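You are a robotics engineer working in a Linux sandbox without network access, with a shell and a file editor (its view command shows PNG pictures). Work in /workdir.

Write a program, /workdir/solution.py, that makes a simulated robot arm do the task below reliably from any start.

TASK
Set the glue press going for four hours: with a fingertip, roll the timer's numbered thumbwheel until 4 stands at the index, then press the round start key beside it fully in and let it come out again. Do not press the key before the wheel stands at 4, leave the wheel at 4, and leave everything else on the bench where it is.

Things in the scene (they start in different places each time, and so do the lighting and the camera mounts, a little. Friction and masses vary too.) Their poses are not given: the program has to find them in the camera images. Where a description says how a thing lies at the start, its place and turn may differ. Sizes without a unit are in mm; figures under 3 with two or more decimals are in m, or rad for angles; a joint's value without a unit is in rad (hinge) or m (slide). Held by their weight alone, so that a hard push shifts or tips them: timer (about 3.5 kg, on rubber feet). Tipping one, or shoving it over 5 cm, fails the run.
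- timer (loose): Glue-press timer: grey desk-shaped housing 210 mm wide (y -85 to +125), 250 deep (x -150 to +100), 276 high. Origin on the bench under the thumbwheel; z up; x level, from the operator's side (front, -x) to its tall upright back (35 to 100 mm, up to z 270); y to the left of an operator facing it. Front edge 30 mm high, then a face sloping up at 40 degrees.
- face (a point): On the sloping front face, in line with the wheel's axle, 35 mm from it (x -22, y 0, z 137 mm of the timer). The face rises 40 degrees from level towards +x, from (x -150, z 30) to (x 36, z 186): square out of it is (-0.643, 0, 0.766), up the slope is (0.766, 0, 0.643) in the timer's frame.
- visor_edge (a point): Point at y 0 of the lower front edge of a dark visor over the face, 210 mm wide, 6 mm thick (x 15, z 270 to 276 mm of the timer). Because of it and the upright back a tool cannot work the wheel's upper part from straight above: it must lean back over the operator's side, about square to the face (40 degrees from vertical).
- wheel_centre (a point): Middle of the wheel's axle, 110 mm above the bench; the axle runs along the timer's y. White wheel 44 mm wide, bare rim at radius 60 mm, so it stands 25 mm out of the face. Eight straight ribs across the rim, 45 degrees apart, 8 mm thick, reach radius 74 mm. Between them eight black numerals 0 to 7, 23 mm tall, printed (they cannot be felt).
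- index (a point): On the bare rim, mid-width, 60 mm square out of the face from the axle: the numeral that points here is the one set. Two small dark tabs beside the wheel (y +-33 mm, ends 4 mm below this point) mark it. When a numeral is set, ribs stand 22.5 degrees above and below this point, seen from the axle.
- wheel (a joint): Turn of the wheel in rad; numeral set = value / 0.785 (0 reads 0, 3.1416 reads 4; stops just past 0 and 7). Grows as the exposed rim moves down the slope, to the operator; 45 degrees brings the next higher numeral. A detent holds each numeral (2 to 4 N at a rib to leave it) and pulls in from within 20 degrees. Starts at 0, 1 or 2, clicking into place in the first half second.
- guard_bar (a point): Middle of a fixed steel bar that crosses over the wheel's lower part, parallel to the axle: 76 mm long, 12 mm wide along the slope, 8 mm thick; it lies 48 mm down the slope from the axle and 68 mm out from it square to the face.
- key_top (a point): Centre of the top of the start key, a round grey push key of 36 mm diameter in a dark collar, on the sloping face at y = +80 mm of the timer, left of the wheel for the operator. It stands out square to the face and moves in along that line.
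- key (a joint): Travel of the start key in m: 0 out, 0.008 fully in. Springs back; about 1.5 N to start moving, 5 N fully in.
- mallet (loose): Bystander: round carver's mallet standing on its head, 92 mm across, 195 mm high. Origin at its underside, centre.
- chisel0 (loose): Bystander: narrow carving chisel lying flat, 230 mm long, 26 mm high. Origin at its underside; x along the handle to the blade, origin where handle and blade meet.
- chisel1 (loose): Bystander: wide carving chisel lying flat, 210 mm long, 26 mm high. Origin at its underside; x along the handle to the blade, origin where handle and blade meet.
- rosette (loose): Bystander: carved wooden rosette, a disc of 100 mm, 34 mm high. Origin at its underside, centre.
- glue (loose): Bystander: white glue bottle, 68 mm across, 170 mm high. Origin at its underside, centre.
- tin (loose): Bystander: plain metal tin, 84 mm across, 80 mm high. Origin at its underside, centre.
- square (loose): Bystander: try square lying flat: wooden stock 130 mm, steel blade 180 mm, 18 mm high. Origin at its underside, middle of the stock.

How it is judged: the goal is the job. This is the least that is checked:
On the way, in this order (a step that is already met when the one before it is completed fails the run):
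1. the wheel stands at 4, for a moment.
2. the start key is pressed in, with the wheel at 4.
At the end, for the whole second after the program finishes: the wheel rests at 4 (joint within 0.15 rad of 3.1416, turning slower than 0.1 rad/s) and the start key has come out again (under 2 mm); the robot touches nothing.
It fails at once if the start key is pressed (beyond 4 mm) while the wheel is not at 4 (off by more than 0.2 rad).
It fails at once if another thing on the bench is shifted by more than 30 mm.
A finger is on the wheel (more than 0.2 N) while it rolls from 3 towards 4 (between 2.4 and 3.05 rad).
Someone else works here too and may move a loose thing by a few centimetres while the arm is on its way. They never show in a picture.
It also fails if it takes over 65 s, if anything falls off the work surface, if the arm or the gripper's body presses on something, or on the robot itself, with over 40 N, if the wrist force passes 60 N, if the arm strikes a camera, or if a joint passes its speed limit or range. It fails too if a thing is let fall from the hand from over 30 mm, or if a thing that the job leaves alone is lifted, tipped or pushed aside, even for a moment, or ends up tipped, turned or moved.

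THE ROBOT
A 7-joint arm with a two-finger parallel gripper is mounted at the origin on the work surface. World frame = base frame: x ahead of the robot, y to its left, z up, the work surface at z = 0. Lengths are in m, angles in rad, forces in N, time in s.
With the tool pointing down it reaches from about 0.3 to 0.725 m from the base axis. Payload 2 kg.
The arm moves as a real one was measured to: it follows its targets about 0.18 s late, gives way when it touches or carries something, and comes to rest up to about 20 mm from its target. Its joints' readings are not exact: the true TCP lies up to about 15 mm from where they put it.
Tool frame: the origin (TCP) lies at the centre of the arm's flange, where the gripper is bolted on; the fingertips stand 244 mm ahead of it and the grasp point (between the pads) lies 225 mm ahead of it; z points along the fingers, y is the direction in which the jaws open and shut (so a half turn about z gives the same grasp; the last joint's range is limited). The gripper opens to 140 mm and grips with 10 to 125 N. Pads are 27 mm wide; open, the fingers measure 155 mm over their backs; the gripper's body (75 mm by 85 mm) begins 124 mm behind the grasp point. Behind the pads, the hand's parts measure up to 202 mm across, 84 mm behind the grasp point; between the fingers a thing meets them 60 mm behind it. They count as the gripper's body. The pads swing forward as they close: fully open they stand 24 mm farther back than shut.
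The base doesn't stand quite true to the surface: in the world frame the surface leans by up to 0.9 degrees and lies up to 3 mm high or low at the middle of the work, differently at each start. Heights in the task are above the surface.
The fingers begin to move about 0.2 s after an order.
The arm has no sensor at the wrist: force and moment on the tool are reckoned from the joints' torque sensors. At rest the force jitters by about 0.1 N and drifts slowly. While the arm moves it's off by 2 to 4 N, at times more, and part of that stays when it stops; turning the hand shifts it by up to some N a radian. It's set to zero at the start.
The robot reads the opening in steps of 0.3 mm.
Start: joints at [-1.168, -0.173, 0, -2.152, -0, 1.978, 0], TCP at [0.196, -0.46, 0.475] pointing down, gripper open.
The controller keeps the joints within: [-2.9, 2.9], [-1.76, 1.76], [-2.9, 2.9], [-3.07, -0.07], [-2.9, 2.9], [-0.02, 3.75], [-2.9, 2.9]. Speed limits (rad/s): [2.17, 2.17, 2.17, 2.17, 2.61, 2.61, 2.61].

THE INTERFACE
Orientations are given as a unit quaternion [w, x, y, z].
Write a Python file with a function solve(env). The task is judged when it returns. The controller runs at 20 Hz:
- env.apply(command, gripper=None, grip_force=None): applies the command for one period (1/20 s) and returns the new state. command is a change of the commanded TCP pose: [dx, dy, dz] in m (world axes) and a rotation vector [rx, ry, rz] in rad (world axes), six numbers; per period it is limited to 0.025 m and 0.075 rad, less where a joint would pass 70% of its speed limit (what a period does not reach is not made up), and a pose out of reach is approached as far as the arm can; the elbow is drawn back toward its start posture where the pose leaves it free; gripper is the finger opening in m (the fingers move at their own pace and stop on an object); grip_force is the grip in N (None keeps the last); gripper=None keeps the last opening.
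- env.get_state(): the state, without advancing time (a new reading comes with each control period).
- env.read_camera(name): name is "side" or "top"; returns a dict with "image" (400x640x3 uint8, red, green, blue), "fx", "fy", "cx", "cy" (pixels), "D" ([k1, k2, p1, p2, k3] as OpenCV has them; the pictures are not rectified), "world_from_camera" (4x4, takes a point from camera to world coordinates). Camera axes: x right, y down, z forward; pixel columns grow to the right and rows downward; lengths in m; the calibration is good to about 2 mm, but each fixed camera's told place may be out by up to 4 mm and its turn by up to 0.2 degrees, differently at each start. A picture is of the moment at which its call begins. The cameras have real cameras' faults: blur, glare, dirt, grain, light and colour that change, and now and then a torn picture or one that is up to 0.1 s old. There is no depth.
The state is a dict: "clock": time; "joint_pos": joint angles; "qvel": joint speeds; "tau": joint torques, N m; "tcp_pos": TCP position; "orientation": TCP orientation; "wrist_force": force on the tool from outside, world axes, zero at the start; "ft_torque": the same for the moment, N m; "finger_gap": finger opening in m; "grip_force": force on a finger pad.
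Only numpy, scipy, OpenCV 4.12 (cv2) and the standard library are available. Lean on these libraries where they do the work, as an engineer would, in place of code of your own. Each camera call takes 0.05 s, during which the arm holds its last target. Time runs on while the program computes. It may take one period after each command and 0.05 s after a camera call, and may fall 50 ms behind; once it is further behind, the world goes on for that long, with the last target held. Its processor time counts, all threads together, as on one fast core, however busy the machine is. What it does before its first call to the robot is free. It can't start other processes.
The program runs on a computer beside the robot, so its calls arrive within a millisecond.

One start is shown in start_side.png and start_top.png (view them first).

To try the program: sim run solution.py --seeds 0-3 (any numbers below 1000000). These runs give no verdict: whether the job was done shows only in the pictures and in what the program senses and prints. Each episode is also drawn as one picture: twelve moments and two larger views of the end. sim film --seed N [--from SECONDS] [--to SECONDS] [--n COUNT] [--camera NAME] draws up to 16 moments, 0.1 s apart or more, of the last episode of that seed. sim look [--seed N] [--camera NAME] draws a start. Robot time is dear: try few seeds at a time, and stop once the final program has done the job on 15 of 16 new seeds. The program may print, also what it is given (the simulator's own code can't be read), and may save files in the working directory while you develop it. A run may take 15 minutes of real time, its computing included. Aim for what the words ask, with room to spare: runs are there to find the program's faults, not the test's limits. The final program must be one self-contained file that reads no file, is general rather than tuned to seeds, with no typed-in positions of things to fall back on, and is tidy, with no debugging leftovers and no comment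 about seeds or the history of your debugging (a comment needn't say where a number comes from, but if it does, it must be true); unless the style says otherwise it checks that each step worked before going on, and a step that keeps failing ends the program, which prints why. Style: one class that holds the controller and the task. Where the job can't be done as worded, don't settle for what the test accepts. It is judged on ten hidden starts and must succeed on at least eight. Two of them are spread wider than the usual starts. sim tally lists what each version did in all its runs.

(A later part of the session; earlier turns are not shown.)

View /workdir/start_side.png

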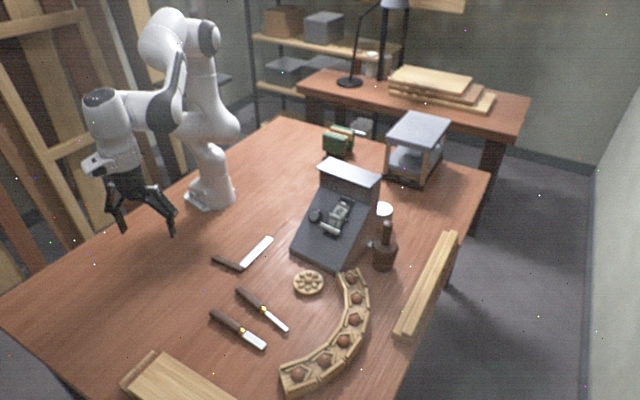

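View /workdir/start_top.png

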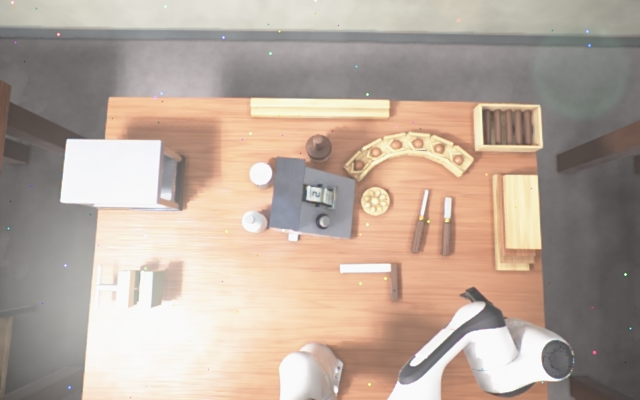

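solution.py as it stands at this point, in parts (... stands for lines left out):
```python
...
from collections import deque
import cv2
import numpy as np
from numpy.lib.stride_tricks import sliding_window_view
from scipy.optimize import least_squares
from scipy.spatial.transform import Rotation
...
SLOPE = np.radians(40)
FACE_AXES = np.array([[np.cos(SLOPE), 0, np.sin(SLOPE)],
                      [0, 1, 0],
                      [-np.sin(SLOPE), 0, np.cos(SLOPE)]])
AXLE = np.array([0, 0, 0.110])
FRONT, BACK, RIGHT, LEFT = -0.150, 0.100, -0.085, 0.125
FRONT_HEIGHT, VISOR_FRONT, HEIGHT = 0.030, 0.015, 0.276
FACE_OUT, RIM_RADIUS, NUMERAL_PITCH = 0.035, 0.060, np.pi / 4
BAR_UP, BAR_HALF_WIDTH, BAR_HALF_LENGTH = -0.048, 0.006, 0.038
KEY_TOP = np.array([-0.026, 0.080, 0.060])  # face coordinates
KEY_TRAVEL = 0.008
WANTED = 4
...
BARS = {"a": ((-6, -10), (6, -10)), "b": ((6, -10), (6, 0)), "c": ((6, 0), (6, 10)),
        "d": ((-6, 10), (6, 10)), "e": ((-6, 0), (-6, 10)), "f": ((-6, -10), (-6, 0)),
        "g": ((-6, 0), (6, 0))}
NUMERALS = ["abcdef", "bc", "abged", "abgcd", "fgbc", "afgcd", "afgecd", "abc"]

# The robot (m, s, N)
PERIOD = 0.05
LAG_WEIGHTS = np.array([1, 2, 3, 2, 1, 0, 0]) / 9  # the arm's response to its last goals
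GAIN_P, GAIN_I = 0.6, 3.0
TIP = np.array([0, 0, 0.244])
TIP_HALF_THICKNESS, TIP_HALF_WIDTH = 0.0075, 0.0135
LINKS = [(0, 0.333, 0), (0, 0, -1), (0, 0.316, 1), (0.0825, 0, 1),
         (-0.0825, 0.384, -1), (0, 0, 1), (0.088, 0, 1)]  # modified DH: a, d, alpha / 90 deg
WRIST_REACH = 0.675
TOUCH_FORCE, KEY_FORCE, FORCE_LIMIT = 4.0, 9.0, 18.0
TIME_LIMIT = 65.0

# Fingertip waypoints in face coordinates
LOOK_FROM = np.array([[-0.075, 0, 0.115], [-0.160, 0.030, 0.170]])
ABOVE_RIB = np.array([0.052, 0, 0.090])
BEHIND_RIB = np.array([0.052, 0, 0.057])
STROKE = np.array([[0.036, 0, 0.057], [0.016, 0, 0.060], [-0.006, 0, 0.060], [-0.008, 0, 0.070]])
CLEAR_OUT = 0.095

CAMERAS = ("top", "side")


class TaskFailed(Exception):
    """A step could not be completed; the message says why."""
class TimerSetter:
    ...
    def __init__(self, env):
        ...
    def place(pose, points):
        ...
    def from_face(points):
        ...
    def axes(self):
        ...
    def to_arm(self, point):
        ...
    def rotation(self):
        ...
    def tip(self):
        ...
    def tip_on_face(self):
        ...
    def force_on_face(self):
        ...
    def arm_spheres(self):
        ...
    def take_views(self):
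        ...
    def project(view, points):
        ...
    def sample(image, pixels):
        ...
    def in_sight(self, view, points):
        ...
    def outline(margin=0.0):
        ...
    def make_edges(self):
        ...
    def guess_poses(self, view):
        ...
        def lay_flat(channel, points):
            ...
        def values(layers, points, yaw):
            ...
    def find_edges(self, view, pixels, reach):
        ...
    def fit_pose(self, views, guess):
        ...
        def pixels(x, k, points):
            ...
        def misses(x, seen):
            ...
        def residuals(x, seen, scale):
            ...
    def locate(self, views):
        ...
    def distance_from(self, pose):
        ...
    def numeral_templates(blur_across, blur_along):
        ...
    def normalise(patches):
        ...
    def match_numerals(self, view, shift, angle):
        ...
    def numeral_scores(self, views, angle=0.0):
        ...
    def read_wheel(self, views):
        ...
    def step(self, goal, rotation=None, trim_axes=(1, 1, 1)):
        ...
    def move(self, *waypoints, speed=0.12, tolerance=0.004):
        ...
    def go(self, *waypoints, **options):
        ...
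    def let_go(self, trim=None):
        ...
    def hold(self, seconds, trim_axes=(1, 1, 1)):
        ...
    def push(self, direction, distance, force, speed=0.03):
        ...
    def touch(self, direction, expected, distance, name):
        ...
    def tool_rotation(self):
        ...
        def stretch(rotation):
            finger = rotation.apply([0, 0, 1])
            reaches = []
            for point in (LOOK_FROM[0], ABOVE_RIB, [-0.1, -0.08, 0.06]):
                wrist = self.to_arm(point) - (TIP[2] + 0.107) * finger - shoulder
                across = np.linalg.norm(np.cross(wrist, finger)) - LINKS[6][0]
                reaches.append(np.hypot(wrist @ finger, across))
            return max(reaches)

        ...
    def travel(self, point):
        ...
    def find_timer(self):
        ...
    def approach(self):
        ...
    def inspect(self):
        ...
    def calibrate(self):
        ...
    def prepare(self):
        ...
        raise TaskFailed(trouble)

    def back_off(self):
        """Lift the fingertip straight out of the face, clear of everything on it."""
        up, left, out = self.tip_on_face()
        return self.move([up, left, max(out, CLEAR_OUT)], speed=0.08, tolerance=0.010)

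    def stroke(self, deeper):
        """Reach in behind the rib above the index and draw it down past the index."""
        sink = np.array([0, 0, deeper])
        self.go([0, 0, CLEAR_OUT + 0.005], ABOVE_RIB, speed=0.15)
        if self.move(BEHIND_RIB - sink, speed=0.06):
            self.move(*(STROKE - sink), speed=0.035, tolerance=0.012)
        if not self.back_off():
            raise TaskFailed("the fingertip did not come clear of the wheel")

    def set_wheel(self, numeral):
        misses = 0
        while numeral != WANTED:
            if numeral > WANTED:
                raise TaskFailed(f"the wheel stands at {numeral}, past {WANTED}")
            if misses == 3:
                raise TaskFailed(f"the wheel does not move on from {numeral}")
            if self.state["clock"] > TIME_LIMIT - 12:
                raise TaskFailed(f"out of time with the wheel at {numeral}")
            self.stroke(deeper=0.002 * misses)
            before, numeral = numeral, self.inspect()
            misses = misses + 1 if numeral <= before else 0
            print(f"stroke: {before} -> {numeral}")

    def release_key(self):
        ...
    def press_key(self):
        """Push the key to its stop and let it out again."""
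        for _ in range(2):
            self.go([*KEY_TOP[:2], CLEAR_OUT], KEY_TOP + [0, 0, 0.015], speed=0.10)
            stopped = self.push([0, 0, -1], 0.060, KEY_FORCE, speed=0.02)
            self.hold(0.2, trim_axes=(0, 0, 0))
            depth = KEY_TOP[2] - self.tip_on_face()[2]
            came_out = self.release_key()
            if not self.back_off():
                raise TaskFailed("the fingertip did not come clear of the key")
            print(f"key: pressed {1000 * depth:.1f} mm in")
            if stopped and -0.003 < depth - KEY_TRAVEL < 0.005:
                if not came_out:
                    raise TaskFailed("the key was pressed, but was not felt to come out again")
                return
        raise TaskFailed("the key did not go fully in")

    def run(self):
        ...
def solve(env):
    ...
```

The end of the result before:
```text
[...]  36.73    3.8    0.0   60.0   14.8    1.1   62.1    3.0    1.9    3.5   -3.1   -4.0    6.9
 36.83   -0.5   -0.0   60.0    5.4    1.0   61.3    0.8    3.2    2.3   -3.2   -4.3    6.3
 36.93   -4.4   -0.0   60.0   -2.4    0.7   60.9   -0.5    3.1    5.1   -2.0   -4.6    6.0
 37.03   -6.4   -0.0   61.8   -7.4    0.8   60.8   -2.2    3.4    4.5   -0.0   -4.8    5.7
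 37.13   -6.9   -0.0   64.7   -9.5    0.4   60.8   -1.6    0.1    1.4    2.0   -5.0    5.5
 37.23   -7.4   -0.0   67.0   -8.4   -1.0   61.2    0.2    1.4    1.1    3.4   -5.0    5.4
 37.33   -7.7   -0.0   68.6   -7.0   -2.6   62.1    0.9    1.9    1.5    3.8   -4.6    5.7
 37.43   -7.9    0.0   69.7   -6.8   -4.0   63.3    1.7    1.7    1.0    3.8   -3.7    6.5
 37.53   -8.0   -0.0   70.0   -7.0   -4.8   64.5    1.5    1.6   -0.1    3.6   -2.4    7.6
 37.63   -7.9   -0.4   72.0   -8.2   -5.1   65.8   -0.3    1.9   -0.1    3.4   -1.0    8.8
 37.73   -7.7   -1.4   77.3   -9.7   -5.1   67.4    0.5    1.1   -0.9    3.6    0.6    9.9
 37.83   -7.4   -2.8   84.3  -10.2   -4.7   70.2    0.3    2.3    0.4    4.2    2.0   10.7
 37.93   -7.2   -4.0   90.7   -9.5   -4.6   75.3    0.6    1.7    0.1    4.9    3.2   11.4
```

```bash
cd /workdir; python3 - <<'E'
s=open('solution.py').read()
def R(a,b):
    global s
    assert s.count(a)==1,a
    s=s.replace(a,b)
a=s.index("ABOVE_RIB = "); b=s.index("CLEAR_OUT = ")
s=s[:a]+'''STROKE = np.array([[0.052, 0, 0.090], [0.052, 0, 0.057], [0.036, 0, 0.057],
                   [0.016, 0, 0.060], [-0.006, 0, 0.060], [-0.008, 0, 0.070]])
HALF_STROKE = np.array([[0.026, 0, 0.090], [0.026, 0, 0.061],
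                        [-0.006, 0, 0.061], [-0.008, 0, 0.070]])  # a rib stands at the index
'''+s[b:]
R("(LOOK_FROM[0], ABOVE_RIB,","(LOOK_FROM[0], STROKE[0],")
a=s.index("    def stroke("); b=s.index("        if not self.back_off():\n            raise TaskFailed(\"the fingertip did not come clear of the wheel")
s=s[:a]+'''    def stroke(self, path, deeper):
        """Reach in behind the next rib and draw it down the slope, past the index."""
        behind_rib, *draw = path[1:] - [0, 0, deeper]
        self.go([0, 0, CLEAR_OUT + 0.005], path[0], speed=0.15)
        if self.move(behind_rib, speed=0.06):
            self.move(*draw, speed=0.035, tolerance=0.012)
'''+s[b:]
R("self.stroke(deeper=","self.stroke(HALF_STROKE if numeral % 1 else STROKE, deeper=")
R("GAIN_P, GAIN_I = 0.6, 3.0","GAIN_P, GAIN_I = 0.6, 3.0  # feedback on the fingertip's position")
R("# the arm's response to its last goals","# arm's response to past goals, oldest first")
open('solution.py','w').write(s)
E
sim run solution.py --seeds 7; awk 'length>100' solution.py; sed -n '1,70p;290,560p' solution.py
```

```text
seed 7: ran (47.72 s, 2.42 s of it while the program computed)
  peaks (forces smoothed over 0.04 s; joint_speed as a share of its limit): {'wrist_N': 13.01, 'joint_speed': 0.31}
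  printed:
    stroke: 0.5 -> 1
    stroke: 1 -> 2
    stroke: 2 -> 3
    stroke: 3 -> 4
    key: pressed 10.0 mm in
    done: the wheel stands at 4 and the key has been pressed
seed 7 drawn, picture: /workdir/pics/film_32_7.png
1 run
"""Set the glue-press timer to 4 and press its start key.

The timer is found by fitting its edges in both cameras. Three touches with the shut
fingers then measure the arm's position error. The wheel is rolled one rib at a time and
its numeral is read after every stroke; the key is pressed only once 4 has been read.

Frames: the timer's pose is (x, y, z, yaw) in the world. "Face coordinates" are
(up the slope, to the operator's left, out of the face), from the middle of the axle.
"""
from collections import deque

import cv2
import numpy as np
from numpy.lib.stride_tricks import sliding_window_view
from scipy.optimize import least_squares
from scipy.spatial.transform import Rotation

# The timer (m, rad)
SLOPE = np.radians(40)
FACE_AXES = np.array([[np.cos(SLOPE), 0, np.sin(SLOPE)],
                      [0, 1, 0],
                      [-np.sin(SLOPE), 0, np.cos(SLOPE)]])
AXLE = np.array([0, 0, 0.110])
FRONT, BACK, RIGHT, LEFT = -0.150, 0.100, -0.085, 0.125
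FRONT_HEIGHT, VISOR_FRONT, HEIGHT = 0.030, 0.015, 0.276
FACE_OUT, RIM_RADIUS, NUMERAL_PITCH = 0.035, 0.060, np.pi / 4
BAR_UP, BAR_HALF_WIDTH, BAR_HALF_LENGTH = -0.048, 0.006, 0.038
KEY_TOP = np.array([-0.026, 0.080, 0.060])  # face coordinates
KEY_TRAVEL = 0.008
WANTED = 4

# The numerals are seven-segment figures; the bars' ends are (across, along) the rim in mm.
BARS = {"a": ((-6, -10), (6, -10)), "b": ((6, -10), (6, 0)), "c": ((6, 0), (6, 10)),
        "d": ((-6, 10), (6, 10)), "e": ((-6, 0), (-6, 10)), "f": ((-6, -10), (-6, 0)),
        "g": ((-6, 0), (6, 0))}
NUMERALS = ["abcdef", "bc", "abged", "abgcd", "fgbc", "afgcd", "afgecd", "abc"]

# The robot (m, s, N)
PERIOD = 0.05
LAG_WEIGHTS = np.array([1, 2, 3, 2, 1, 0, 0]) / 9  # arm's response to past goals, oldest first
GAIN_P, GAIN_I = 0.6, 3.0  # feedback on the fingertip's position
TIP = np.array([0, 0, 0.244])
TIP_HALF_THICKNESS, TIP_HALF_WIDTH = 0.0075, 0.0135
LINKS = [(0, 0.333, 0), (0, 0, -1), (0, 0.316, 1), (0.0825, 0, 1),
         (-0.0825, 0.384, -1), (0, 0, 1), (0.088, 0, 1)]  # modified DH: a, d, alpha / 90 deg
WRIST_REACH = 0.675
TOUCH_FORCE, KEY_FORCE, FORCE_LIMIT = 4.0, 9.0, 18.0
TIME_LIMIT = 65.0

# Fingertip waypoints in face coordinates
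LOOK_FROM = np.array([[-0.075, 0, 0.115], [-0.160, 0.030, 0.170]])
STROKE = np.array([[0.052, 0, 0.090], [0.052, 0, 0.057], [0.036, 0, 0.057],
                   [0.016, 0, 0.060], [-0.006, 0, 0.060], [-0.008, 0, 0.070]])
HALF_STROKE = np.array([[0.026, 0, 0.090], [0.026, 0, 0.061],
                        [-0.006, 0, 0.061], [-0.008, 0, 0.070]])  # a rib stands at the index
CLEAR_OUT = 0.095

CAMERAS = ("top", "side")


class TaskFailed(Exception):
    """A step could not be completed; the message says why."""


class TimerSetter:
    """The arm's controller, the vision and the task."""

    def __init__(self, env):
        self.env = env
        self.edges = self.make_edges()
            _, self.pose, self.pixel_shift = self.fit_pose(views, pose)
        return True

    def distance_from(self, pose):
        """How far the working parts stand from where they would be at the given pose."""
        parts = self.from_face([[0, 0, RIM_RADIUS], KEY_TOP])
        return np.linalg.norm(self.place(pose, parts) - self.place(self.pose, parts), axis=1).max()

    @staticmethod
    def numeral_templates(blur_across, blur_along):
        """The eight numerals, dark on light, on a 1 mm grid of 29 by 29."""
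        fine, templates = 5, []
        for bars in NUMERALS:
            canvas = np.ones((61 * fine, 61 * fine), np.float32)
            for bar in bars:
                low, high = (np.array(BARS[bar]) + 30) * fine + fine // 2
                cv2.rectangle(canvas, (low - 7).tolist(), (high + 7).tolist(), 0, cv2.FILLED)
            small = cv2.resize(canvas, (61, 61), interpolation=cv2.INTER_AREA)
            templates.append(cv2.GaussianBlur(small, (0, 0), blur_across,
                                              sigmaY=blur_along)[16:45, 16:45])
        return np.array(templates)

    @staticmethod
    def normalise(patches):
        """Take out shading along and across the rim, and scale to unit length."""
        patches = patches - patches.mean(-1, keepdims=True)
        ramp = np.linspace(-1, 1, patches.shape[-1])
        patches = patches - ramp * (patches * ramp).mean((-2, -1), keepdims=True) / ramp.var()
        return patches / (np.linalg.norm(patches, axis=(-2, -1), keepdims=True) + 1e-6)

    def match_numerals(self, view, shift, angle):
        """Match the rim at an angle above the index: [numeral, shift along, shift across]."""
        arc, y = np.meshgrid(angle + np.arange(19, -20, -1) * 0.001 / RIM_RADIUS,
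                             np.arange(17, -18, -1) * 0.001, indexing="ij")
        rim = np.stack([RIM_RADIUS * np.sin(arc), y, RIM_RADIUS * np.cos(arc)], -1)
        rim = self.place(self.pose, self.from_face(rim))
        if not self.in_sight(view, rim[19, 17][None])[0]:
            return None
        pixels = self.project(view, rim) + shift
        mm_per_pixel = 1 / np.linalg.norm(pixels[[19, 20], [18, 17]] - pixels[19, 17], axis=1)
        templates = self.numeral_templates(*(0.75 * mm_per_pixel))
        windows = sliding_window_view(self.sample(view["image"], pixels).mean(2), (29, 29))
        rows = slice(6 if angle >= NUMERAL_PITCH else 0, None)  # the visor can hide the very top
        return np.einsum("nij,abij->nab", self.normalise(templates[:, rows]),
                         self.normalise(windows[:, :, rows]))

    def numeral_scores(self, views, angle=0.0):
        """How well each numeral matches at an angle above the index; None if it is hidden."""
        top, side = (self.match_numerals(view, shift, angle)
                     for view, shift in zip(views, self.pixel_shift))
        if top is None:
            return None
        if angle == 0:  # the next higher numeral shows from above as well
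            above = self.match_numerals(views[0], self.pixel_shift[0], NUMERAL_PITCH)
            if above is None:
                return None
            top = (top + np.roll(above, -1, 0)) / 2
        scores = top.max((1, 2))
        return scores if side is None else 0.8 * scores + 0.2 * side.max((1, 2))

    def read_wheel(self, views):
        """The numeral at the index, a half if the wheel hangs between two, or None if unclear."""
        whole, half = self.numeral_scores(views), self.numeral_scores(views, NUMERAL_PITCH / 2)
        if whole is None or half is None:
            return None
        scores, short_of = (whole, 0) if whole.max() > half.max() else (half, 0.5)
        second, best = np.sort(scores)[-2:]
        if best < 0.75 or 1 - second < 1.2 * (1 - best):
            return None
        return int(scores.argmax()) - short_of

    # -------------------------------------------------------------------- motion

    def step(self, goal, rotation=None, trim_axes=(1, 1, 1)):
        """One control period towards a fingertip goal, trimming out the arm's steady error."""
        rotation = self.sent_rotation if rotation is None else rotation
        axes = self.axes()
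        error = axes.T @ (axes @ (LAG_WEIGHTS @ np.array(self.past_goals) - self.tip()) * trim_axes)
        self.trim = np.clip(self.trim + GAIN_I * PERIOD * error, -0.03, 0.03)
        position = goal + self.trim + GAIN_P * np.clip(error, -0.01, 0.01) - rotation.apply(TIP)
        turn = (rotation * self.sent_rotation.inv()).as_rotvec()
        self.state = self.env.apply(np.r_[position - self.sent_position, turn])
        self.sent_position, self.sent_rotation, self.goal = position, rotation, goal
        self.past_goals.append(goal)

    def move(self, *waypoints, speed=0.12, tolerance=0.004):
        """Run the fingertip through waypoints; False if it is blocked or does not arrive."""
        path = np.array([self.goal] + [self.to_arm(point) for point in waypoints])
        lengths = np.r_[0, np.cumsum(np.linalg.norm(np.diff(path, axis=0), axis=1))]
        periods = int((lengths[-1] / speed + 0.25) / PERIOD)
        start_force = self.state["wrist_force"]
        for k in range(1, periods + 30):
            done = lengths[-1] * (1 - np.cos(np.pi * min(k / periods, 1))) / 2
            self.step(np.array([np.interp(done, lengths, column) for column in path.T]))
            force = self.state["wrist_force"]
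            if min(np.linalg.norm(force), np.linalg.norm(force - start_force)) > FORCE_LIMIT:
                self.let_go()
                return False
            if k >= periods and np.linalg.norm(self.tip() - self.goal) < tolerance:
                return True
        return False

    def go(self, *waypoints, **options):
        """A move through free space, which has to work."""
        if not self.move(*waypoints, **options):
            raise TaskFailed("the fingertip did not get to its waypoint")

    def let_go(self, trim=None):
        """Make the fingertip's present place its goal, so that it stops pushing."""
        self.trim = np.zeros(3) if trim is None else trim
        self.past_goals.extend([self.tip()] * len(LAG_WEIGHTS))
        self.goal = self.tip()

    def hold(self, seconds, trim_axes=(1, 1, 1)):
        for _ in range(round(seconds / PERIOD)):
            self.step(self.goal, trim_axes=trim_axes)

    def push(self, direction, distance, force, speed=0.03):
        """Advance along a face axis; True once something stops the fingertip with this force."""
        direction = np.array(direction)
        start, heading = self.goal, direction @ self.axes()
        track, idle = [], []
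        for k in range(1, int(distance / speed / PERIOD)):
            self.step(start + heading * speed * PERIOD * k, trim_axes=1 - np.abs(direction))
            reading = -self.force_on_face() @ direction
            if k <= 5:
                idle.append(reading)
            track.append((self.tip_on_face() @ direction, reading - np.mean(idle)))
            advance, resistance = np.array(track[-3:]).T
            stalled = np.ptp(advance) < 0.7 * speed * PERIOD
            if resistance[-1] > FORCE_LIMIT or (stalled and resistance.min() > force):
                return True
        return False

    def touch(self, direction, expected, distance, name):
        """Touch a surface and correct the arm's error along that direction.

        expected is the fingertip's face coordinate, on that axis, when it touches.
        """
        stopped = self.push(direction, distance, TOUCH_FORCE)
        self.let_go(self.trim)
        if not stopped:
            raise TaskFailed(f"the fingertip did not meet the {name}")
        axis = np.abs(direction).argmax()
        error = self.tip_on_face()[axis] - expected
        if abs(error) > 0.028:
            raise TaskFailed(f"the {name} was felt {1000 * error:.0f} mm from where it was seen")
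        self.arm_error = self.arm_error + error * self.axes()[axis]

    def tool_rotation(self):
        """Fingers square to the face and thin along the slope, leant sideways if reach needs it."""
        up, left, out = self.axes()
        square = Rotation.from_matrix(np.c_[-left, -up, -out])
        shoulder = np.array([0, 0, LINKS[0][1]])

        def stretch(rotation):
            finger = rotation.apply([0, 0, 1])
            reaches = []
            for point in (LOOK_FROM[0], STROKE[0], [-0.1, -0.08, 0.06]):
                wrist = self.to_arm(point) - (TIP[2] + 0.107) * finger - shoulder
                across = np.linalg.norm(np.cross(wrist, finger)) - LINKS[6][0]
                reaches.append(np.hypot(wrist @ finger, across))
            return max(reaches)

        choices = [Rotation.from_rotvec(up * np.radians(lean)) * square
                   for lean in sorted(range(-24, 25, 3), key=abs)]
        return min(choices, key=lambda rotation: max(stretch(rotation), WRIST_REACH))

    def travel(self, point):
        """A long move in the open that also turns the hand to suit the timer."""
        start, end, first = self.goal, self.to_arm(point), self.sent_rotation
        turn = (self.tool_rotation() * first.inv()).as_rotvec()
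        seconds = 0.4 + max(np.linalg.norm(end - start) / 0.28, np.linalg.norm(turn) / 0.7)
        for phase in np.linspace(0, np.pi, int(seconds / PERIOD))[1:]:
            done = (1 - np.cos(phase)) / 2
            self.step(start + done * (end - start), Rotation.from_rotvec(done * turn) * first,
                      trim_axes=(0, 0, 0))
        self.hold(0.2, trim_axes=(0, 0, 0))

    # ---------------------------------------------------------------------- task

    def find_timer(self):
        for _ in range(4):
            if self.locate(self.take_views()):
                return
        raise TaskFailed("the timer cannot be made out in the pictures")

    def approach(self):
        """Bring the hand before the face, following the timer if it is moved meanwhile."""
        for _ in range(4):
            pose = self.pose
            self.travel([-0.060, 0, 0.190])
            self.find_timer()
            if self.distance_from(pose) < 0.010:
                return
        raise TaskFailed("the timer keeps moving")

    def inspect(self):
        """Stand back, find the timer again and return the numeral at the index."""
        for stand in LOOK_FROM:
            self.go(stand, speed=0.15, tolerance=0.012)
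            for _ in range(3):
                views = self.take_views()
                numeral = self.read_wheel(views) if self.locate(views) else None
                if numeral is not None:
                    return numeral
        raise TaskFailed("no numeral can be read at the index")

    def calibrate(self):
        """Touch the face, the guard bar's lower side and its right-hand end."""
        low = 0.054
        self.go([-0.105, 0, 0.100], [-0.105, 0, 0.062])
        self.touch([0, 0, -1], FACE_OUT, 0.070, "face")
        self.go([-0.105, 0, low], [-0.092, 0, low], speed=0.06)
        self.touch([1, 0, 0], BAR_UP - BAR_HALF_WIDTH - TIP_HALF_THICKNESS, 0.080, "guard bar")
        self.go([-0.085, 0, low], [-0.085, -0.075, low], [BAR_UP, -0.075, low], speed=0.10)
        self.touch([0, 1, 0], -BAR_HALF_LENGTH - TIP_HALF_WIDTH, 0.075, "guard bar's end")
        self.go([BAR_UP, -0.064, low], [BAR_UP, -0.064, CLEAR_OUT], tolerance=0.012)

    def prepare(self):
        """Calibrate against a timer that stood still meanwhile; returns the numeral set."""
        self.inspect()
        for _ in range(2):
            pose, trouble = self.pose, "the timer moved while it was being touched"
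            try:
                self.calibrate()
            except TaskFailed as failure:
                trouble, pose = str(failure), None
                self.back_off()
            numeral = self.inspect()
            if pose is not None and self.distance_from(pose) < 0.006:
                return numeral
            self.arm_error = np.zeros(3)
        raise TaskFailed(trouble)

    def back_off(self):
        """Lift the fingertip straight out of the face, clear of everything on it."""
        up, left, out = self.tip_on_face()
        return self.move([up, left, max(out, CLEAR_OUT)], speed=0.08, tolerance=0.010)

    def stroke(self, path, deeper):
        """Reach in behind the next rib and draw it down the slope, past the index."""
        behind_rib, *draw = path[1:] - [0, 0, deeper]
        self.go([0, 0, CLEAR_OUT + 0.005], path[0], speed=0.15)
        if self.move(behind_rib, speed=0.06):
            self.move(*draw, speed=0.035, tolerance=0.012)
        if not self.back_off():
            raise TaskFailed("the fingertip did not come clear of the wheel")

    def set_wheel(self, numeral):
        misses = 0
        while numeral != WANTED:
            if numeral > WANTED:
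                raise TaskFailed(f"the wheel stands at {numeral}, past {WANTED}")
            if misses == 3:
                raise TaskFailed(f"the wheel does not move on from {numeral}")
            if self.state["clock"] > TIME_LIMIT - 12:
                raise TaskFailed(f"out of time with the wheel at {numeral}")
            self.stroke(HALF_STROKE if numeral % 1 else STROKE, deeper=0.002 * misses)
            before, numeral = numeral, self.inspect()
            misses = misses + 1 if numeral <= before else 0
            print(f"stroke: {before} -> {numeral}")

    def release_key(self):
        """Draw back slowly; True if the key's spring follows the fingertip out."""
        self.let_go(self.trim)
        bottom, track = self.tip_on_face()[2], []
        for _ in range(40):
            self.step(self.goal + self.axes()[2] * 0.02 * PERIOD)
            track.append((self.tip_on_face()[2] - bottom, self.force_on_face()[2]))
            if track[-1][0] > 2 * KEY_TRAVEL:
```

```bash
cd /workdir; python3 - <<'E'
s=open('solution.py').read()
def R(a,b):
    global s
    assert s.count(a)==1,a
    s=s.replace(a,b)
R("""        self.state = self.env.apply(np.r_[position - self.sent_position, turn])
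        self.sent_position, self.sent_rotation, self.goal = position, rotation, goal
""","""        shift = position - self.sent_position
        shift *= MAX_SHIFT / max(np.linalg.norm(shift), MAX_SHIFT)
        self.state = self.env.apply(np.r_[shift, turn])
        self.sent_position += shift
        self.sent_rotation, self.goal = rotation, goal
""")
R("PERIOD = 0.05\n","PERIOD, MAX_SHIFT = 0.05, 0.024\n")
open('solution.py','w').write(s)
E
sim run solution.py --seeds 100-107 | grep -v printed
```

```text
seed 100: ran (35.49 s, 0.99 s of it while the program computed)
  peaks (forces smoothed over 0.04 s; joint_speed as a share of its limit): {'wrist_N': 12.3, 'joint_speed': 0.28}
    stroke: 2 -> 3
    stroke: 3 -> 4
    key: pressed 8.8 mm in
    done: the wheel stands at 4 and the key has been pressed
seed 101: ran (34.88 s, 0.88 s of it while the program computed)
  peaks (forces smoothed over 0.04 s; joint_speed as a share of its limit): {'wrist_N': 11.5, 'joint_speed': 0.26}
    stroke: 2 -> 3
    stroke: 3 -> 4
    key: pressed 11.4 mm in
    done: the wheel stands at 4 and the key has been pressed
seed 102: ran (40.17 s, 1.22 s of it while the program computed)
  peaks (forces smoothed over 0.04 s; joint_speed as a share of its limit): {'wrist_N': 10.24, 'joint_speed': 0.27}
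    stroke: 1.5 -> 2
    stroke: 2 -> 3
    stroke: 3 -> 4
    key: pressed 8.8 mm in
    done: the wheel stands at 4 and the key has been pressed
seed 103: ran (34.69 s, 1.14 s of it while the program computed)
  peaks (forces smoothed over 0.04 s; joint_speed as a share of its limit): {'wrist_N': 13.71, 'joint_speed': 0.34}
    stroke: 2 -> 3
    stroke: 3 -> 4
    key: pressed 10.0 mm in
    done: the wheel stands at 4 and the key has been pressed
seed 104: ran (40.75 s, 1.05 s of it while the program computed)
  peaks (forces smoothed over 0.04 s; joint_speed as a share of its limit): {'wrist_N': 11.45, 'joint_speed': 0.27}
    stroke: 1 -> 2
    stroke: 2 -> 3
    stroke: 3 -> 4
    key: pressed 8.1 mm in
    done: the wheel stands at 4 and the key has been pressed
seed 105: ran (41.41 s, 1.16 s of it while the program computed)
  peaks (forces smoothed over 0.04 s; joint_speed as a share of its limit): {'wrist_N': 12.48, 'joint_speed': 0.33}
    stroke: 1 -> 2
    stroke: 2 -> 3
    stroke: 3 -> 4
    key: pressed 7.7 mm in
    done: the wheel stands at 4 and the key has been pressed
seed 106: ran (34.28 s, 1.12 s of it while the program computed)
  peaks (forces smoothed over 0.04 s; joint_speed as a share of its limit): {'wrist_N': 10.83, 'joint_speed': 0.27}
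    stroke: 2 -> 3
    stroke: 3 -> 4
    key: pressed 9.4 mm in
    done: the wheel stands at 4 and the key has been pressed
seed 107: ran (41.69 s, 1.04 s of it while the program computed)
  peaks (forces smoothed over 0.04 s; joint_speed as a share of its limit): {'wrist_N': 12.78, 'joint_speed': 0.28}
    stroke: 1 -> 2
    stroke: 2 -> 3
    stroke: 3 -> 4
    key: pressed 9.6 mm in
    done: the wheel stands at 4 and the key has been pressed
seed 100 drawn, picture: /workdir/pics/film_40_100.png
seed 101 drawn, picture: /workdir/pics/film_40_101.png
seed 102 drawn, picture: /workdir/pics/film_40_102.png
seed 103 drawn, picture: /workdir/pics/film_40_103.png
seed 104 drawn, picture: /workdir/pics/film_40_104.png
seed 105 drawn, picture: /workdir/pics/film_40_105.png
seed 106 drawn, picture: /workdir/pics/film_40_106.png
seed 107 drawn, picture: /workdir/pics/film_40_107.png
8 run
```

```bash
cd /workdir; sim run solution.py --seeds 108-115 | grep -v -e printed -e drawn; sim tally
python3 - <<'E'
import cv2,glob,numpy as np
A=[];B=[]
for s in range(100,116):
    im=cv2.imread(sorted(glob.glob(f'/workdir/pics/film_*_{s}.png'))[-1])
    A.append(cv2.resize(im[820:1000,140:360],None,fx=2.1,fy=2.1,interpolation=cv2.INTER_CUBIC))
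    a=im[0:225,0:300]; b=im[450:675,900:1200]
    B.append(cv2.resize(np.hstack([a[50:200,80:230],b[50:200,80:230]]),None,fx=1.6,fy=1.6,interpolation=cv2.INTER_CUBIC))
for n,X in (('end',A),('ba',B)): cv2.imwrite(f'/workdir/pics/{n}.png',np.vstack([np.hstack(X[i:i+4]) for i in range(0,16,4)]))
E
```

View /workdir/pics/end.png

View /workdir/pics/ba.png

```text
seed 108: ran (46.62 s, 1.12 s of it while the program computed)
  peaks (forces smoothed over 0.04 s; joint_speed as a share of its limit): {'wrist_N': 13.81, 'joint_speed': 0.28}
    stroke: 0.5 -> 1
    stroke: 1 -> 2
    stroke: 2 -> 3
    stroke: 3 -> 4
    key: pressed 10.6 mm in
    done: the wheel stands at 4 and the key has been pressed
seed 109: ran (41.65 s, 1.15 s of it while the program computed)
  peaks (forces smoothed over 0.04 s; joint_speed as a share of its limit): {'wrist_N': 10.93, 'joint_speed': 0.27}
    stroke: 1 -> 2
    stroke: 2 -> 3
    stroke: 3 -> 4
    key: pressed 11.3 mm in
    done: the wheel stands at 4 and the key has been pressed
seed 110: ran (9.12 s, 0.97 s of it while the program computed)
  peaks (forces smoothed over 0.04 s; joint_speed as a share of its limit): {'wrist_N': 1.25, 'joint_speed': 0.24}
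    stopped: no numeral can be read at the index
seed 111: ran (47.09 s, 1.29 s of it while the program computed)
  peaks (forces smoothed over 0.04 s; joint_speed as a share of its limit): {'wrist_N': 12.28, 'joint_speed': 0.31}
    stroke: 0 -> 1
    stroke: 1 -> 2
    stroke: 2 -> 3
    stroke: 3 -> 4
    key: pressed 9.5 mm in
    done: the wheel stands at 4 and the key has been pressed
seed 112: ran (40.44 s, 0.99 s of it while the program computed)
  peaks (forces smoothed over 0.04 s; joint_speed as a share of its limit): {'wrist_N': 11.39, 'joint_speed': 0.27}
    stroke: 1.5 -> 2
    stroke: 2 -> 3
    stroke: 3 -> 4
    key: pressed 11.1 mm in
    done: the wheel stands at 4 and the key has been pressed
seed 113: ran (41.03 s, 1.18 s of it while the program computed)
  peaks (forces smoothed over 0.04 s; joint_speed as a share of its limit): {'wrist_N': 9.95, 'joint_speed': 0.29}
    stroke: 1 -> 2
    stroke: 2 -> 3
    stroke: 3 -> 4
    key: pressed 8.3 mm in
    done: the wheel stands at 4 and the key has been pressed
seed 114: ran (46.18 s, 5.88 s of it while the program computed)
  peaks (forces smoothed over 0.04 s; joint_speed as a share of its limit): {'wrist_N': 12.01, 'joint_speed': 0.36}
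    stroke: 1 -> 2
    stroke: 2 -> 3
    stroke: 3 -> 4
    key: pressed 10.9 mm in
    done: the wheel stands at 4 and the key has been pressed
seed 115: ran (40.55 s, 1.25 s of it while the program computed)
  peaks (forces smoothed over 0.04 s; joint_speed as a share of its limit): {'wrist_N': 10.86, 'joint_speed': 0.28}
    stroke: 1.5 -> 2
    stroke: 2 -> 3
    stroke: 3 -> 4
    key: pressed 9.3 mm in
    done: the wheel stands at 4 and the key has been pressed
8 run
version 1, dev/grab.py: 2 runs, on seeds 0-1; peak wrist force 0 N, highest fall 0 mm, largest shift of a thing to be left alone 0 mm
version 2, dev/grab.py: 14 runs, on seeds 2-15; peak wrist force 0 N, highest fall 0 mm, largest shift of a thing to be left alone 0 mm
version 3, dev/exp1.py: 1 runs, on seeds 2; peak wrist force 12 N, highest fall 0 mm, largest shift of a thing to be left alone 0 mm
version 4, dev/inst.py: 2 runs, on seeds 0-1; peak wrist force 17 N, highest fall 0 mm, largest shift of a thing to be left alone 0 mm
version 5, dev/inst.py: 2 runs, on seeds 1-2; peak wrist force 13 N, highest fall 0 mm, largest shift of a thing to be left alone 0 mm
version 6, dev/inst.py: 8 runs, on seeds 3-10; peak wrist force 14 N, highest fall 0 mm, largest shift of a thing to be left alone 0 mm
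version 7, dev/stress.py: 1 runs, on seeds 3; peak wrist force 16 N, highest fall 0 mm, largest shift of a thing to be left alone 0 mm
version 8, dev/inst.py: 1 runs, on seeds 7; peak wrist force 18 N, highest fall 0 mm, largest shift of a thing to be left alone 0 mm
version 9, solution.py: 1 runs, on seeds 7; peak wrist force 13 N, highest fall 0 mm, largest shift of a thing to be left alone 0 mm
version 10, solution.py as it stands: 16 runs, on seeds 100-115; peak wrist force 14 N, highest fall 0 mm, largest shift of a thing to be left alone 0 mm
```

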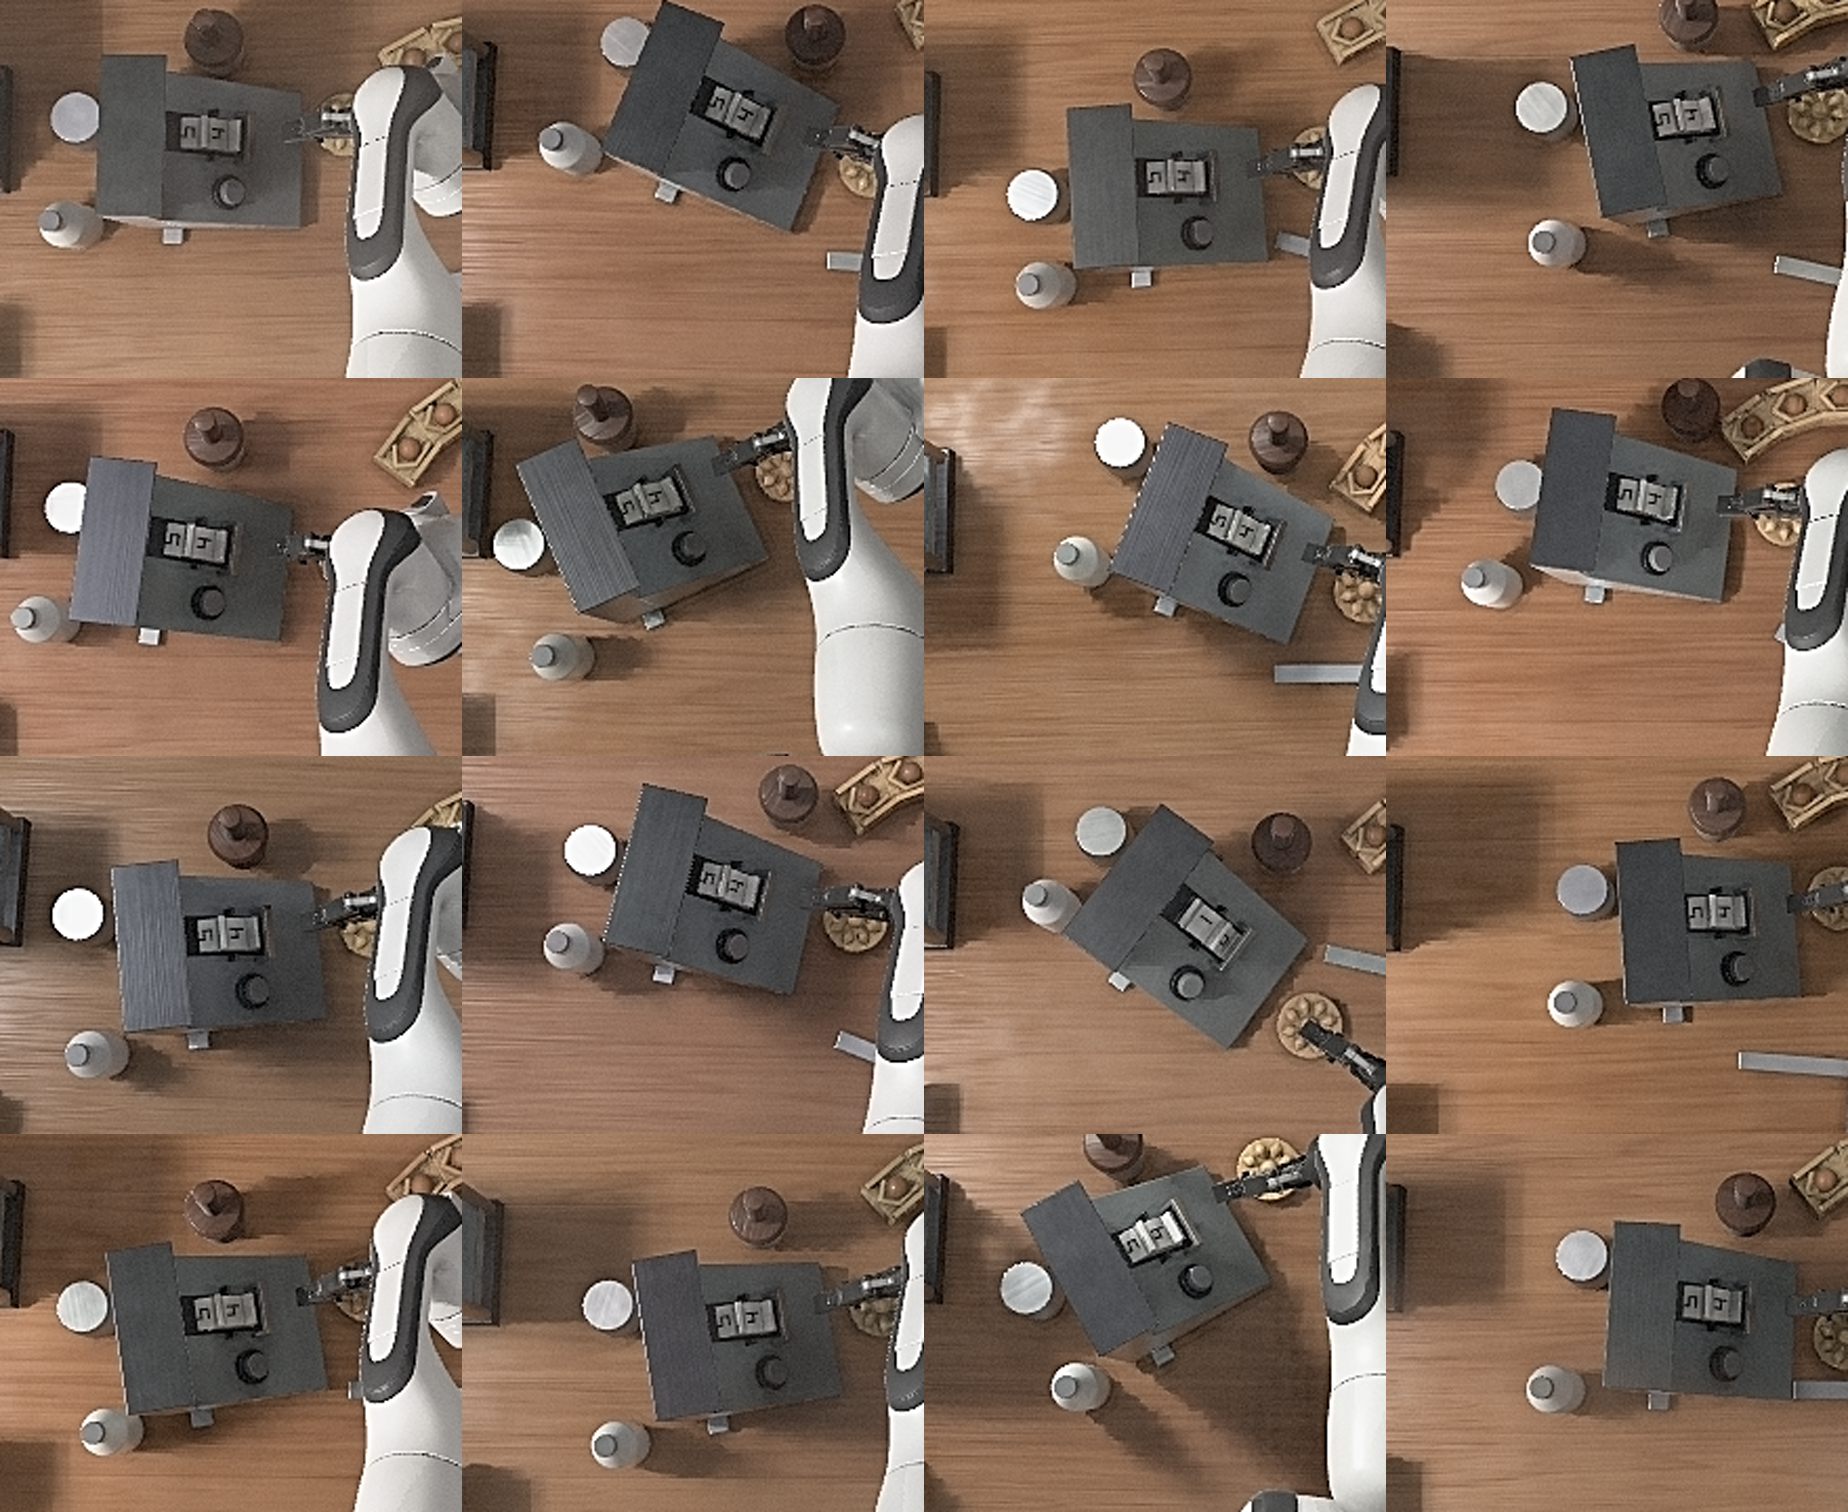

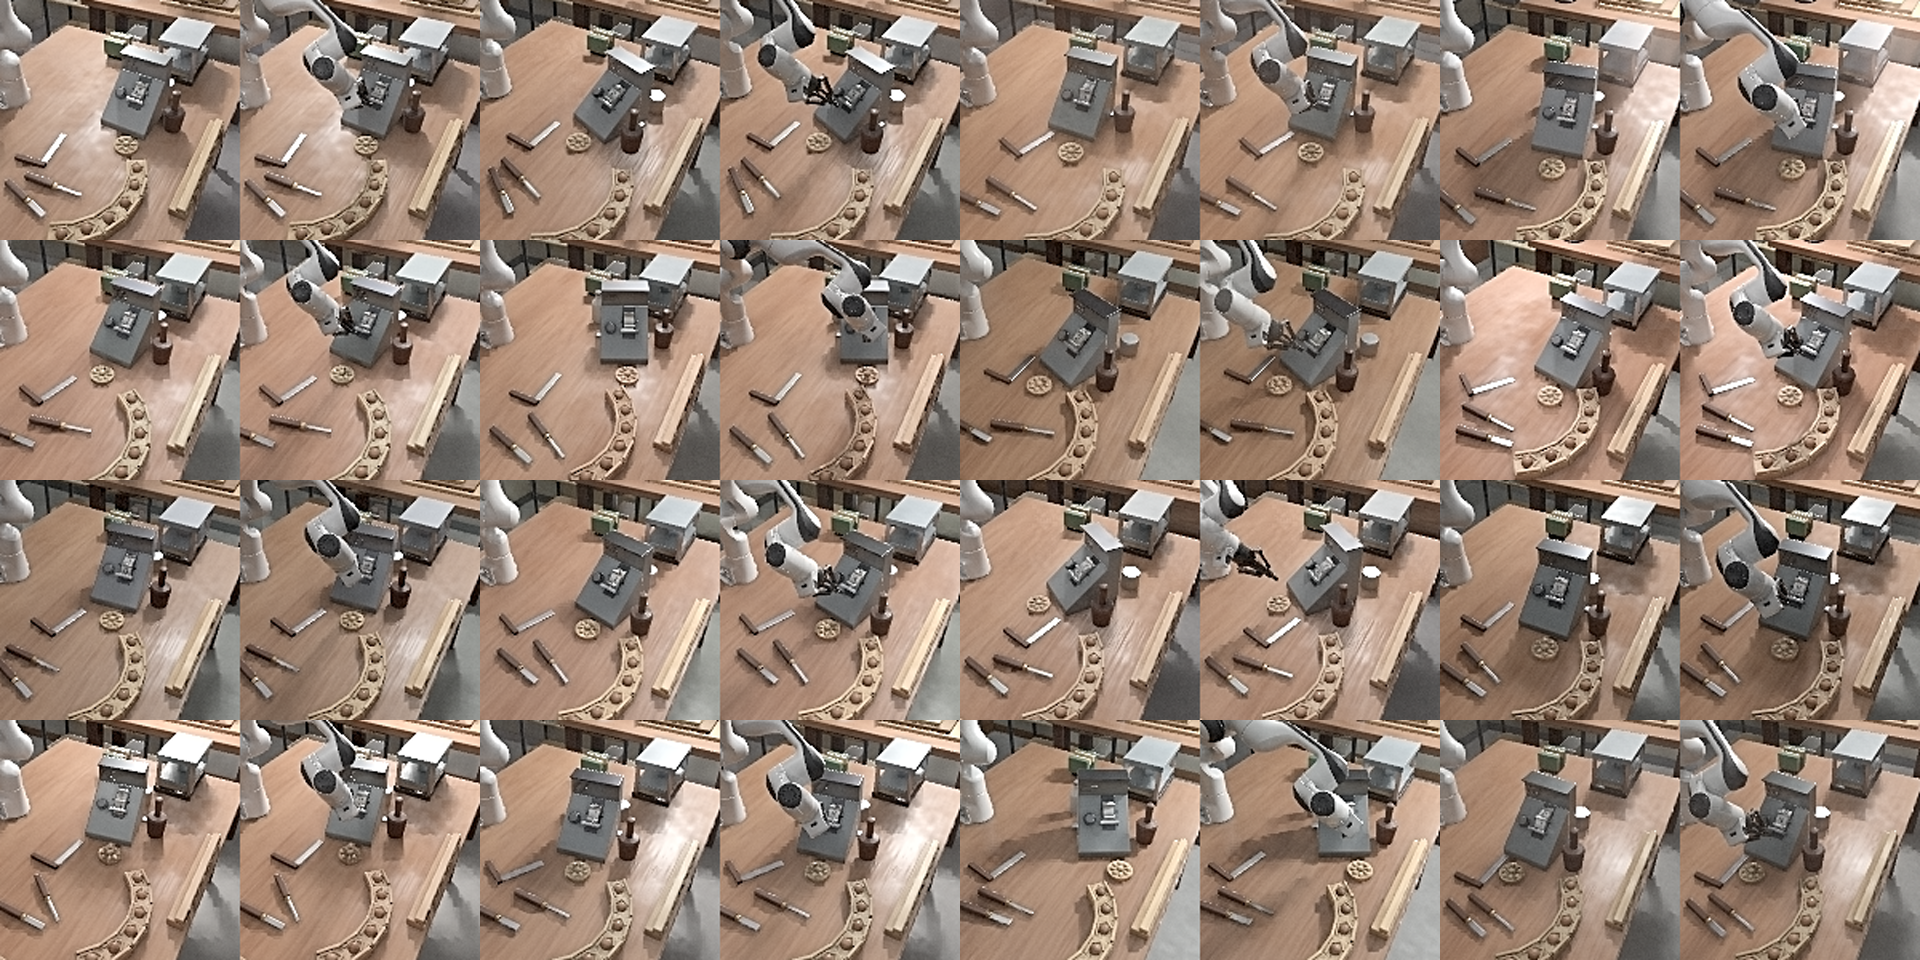

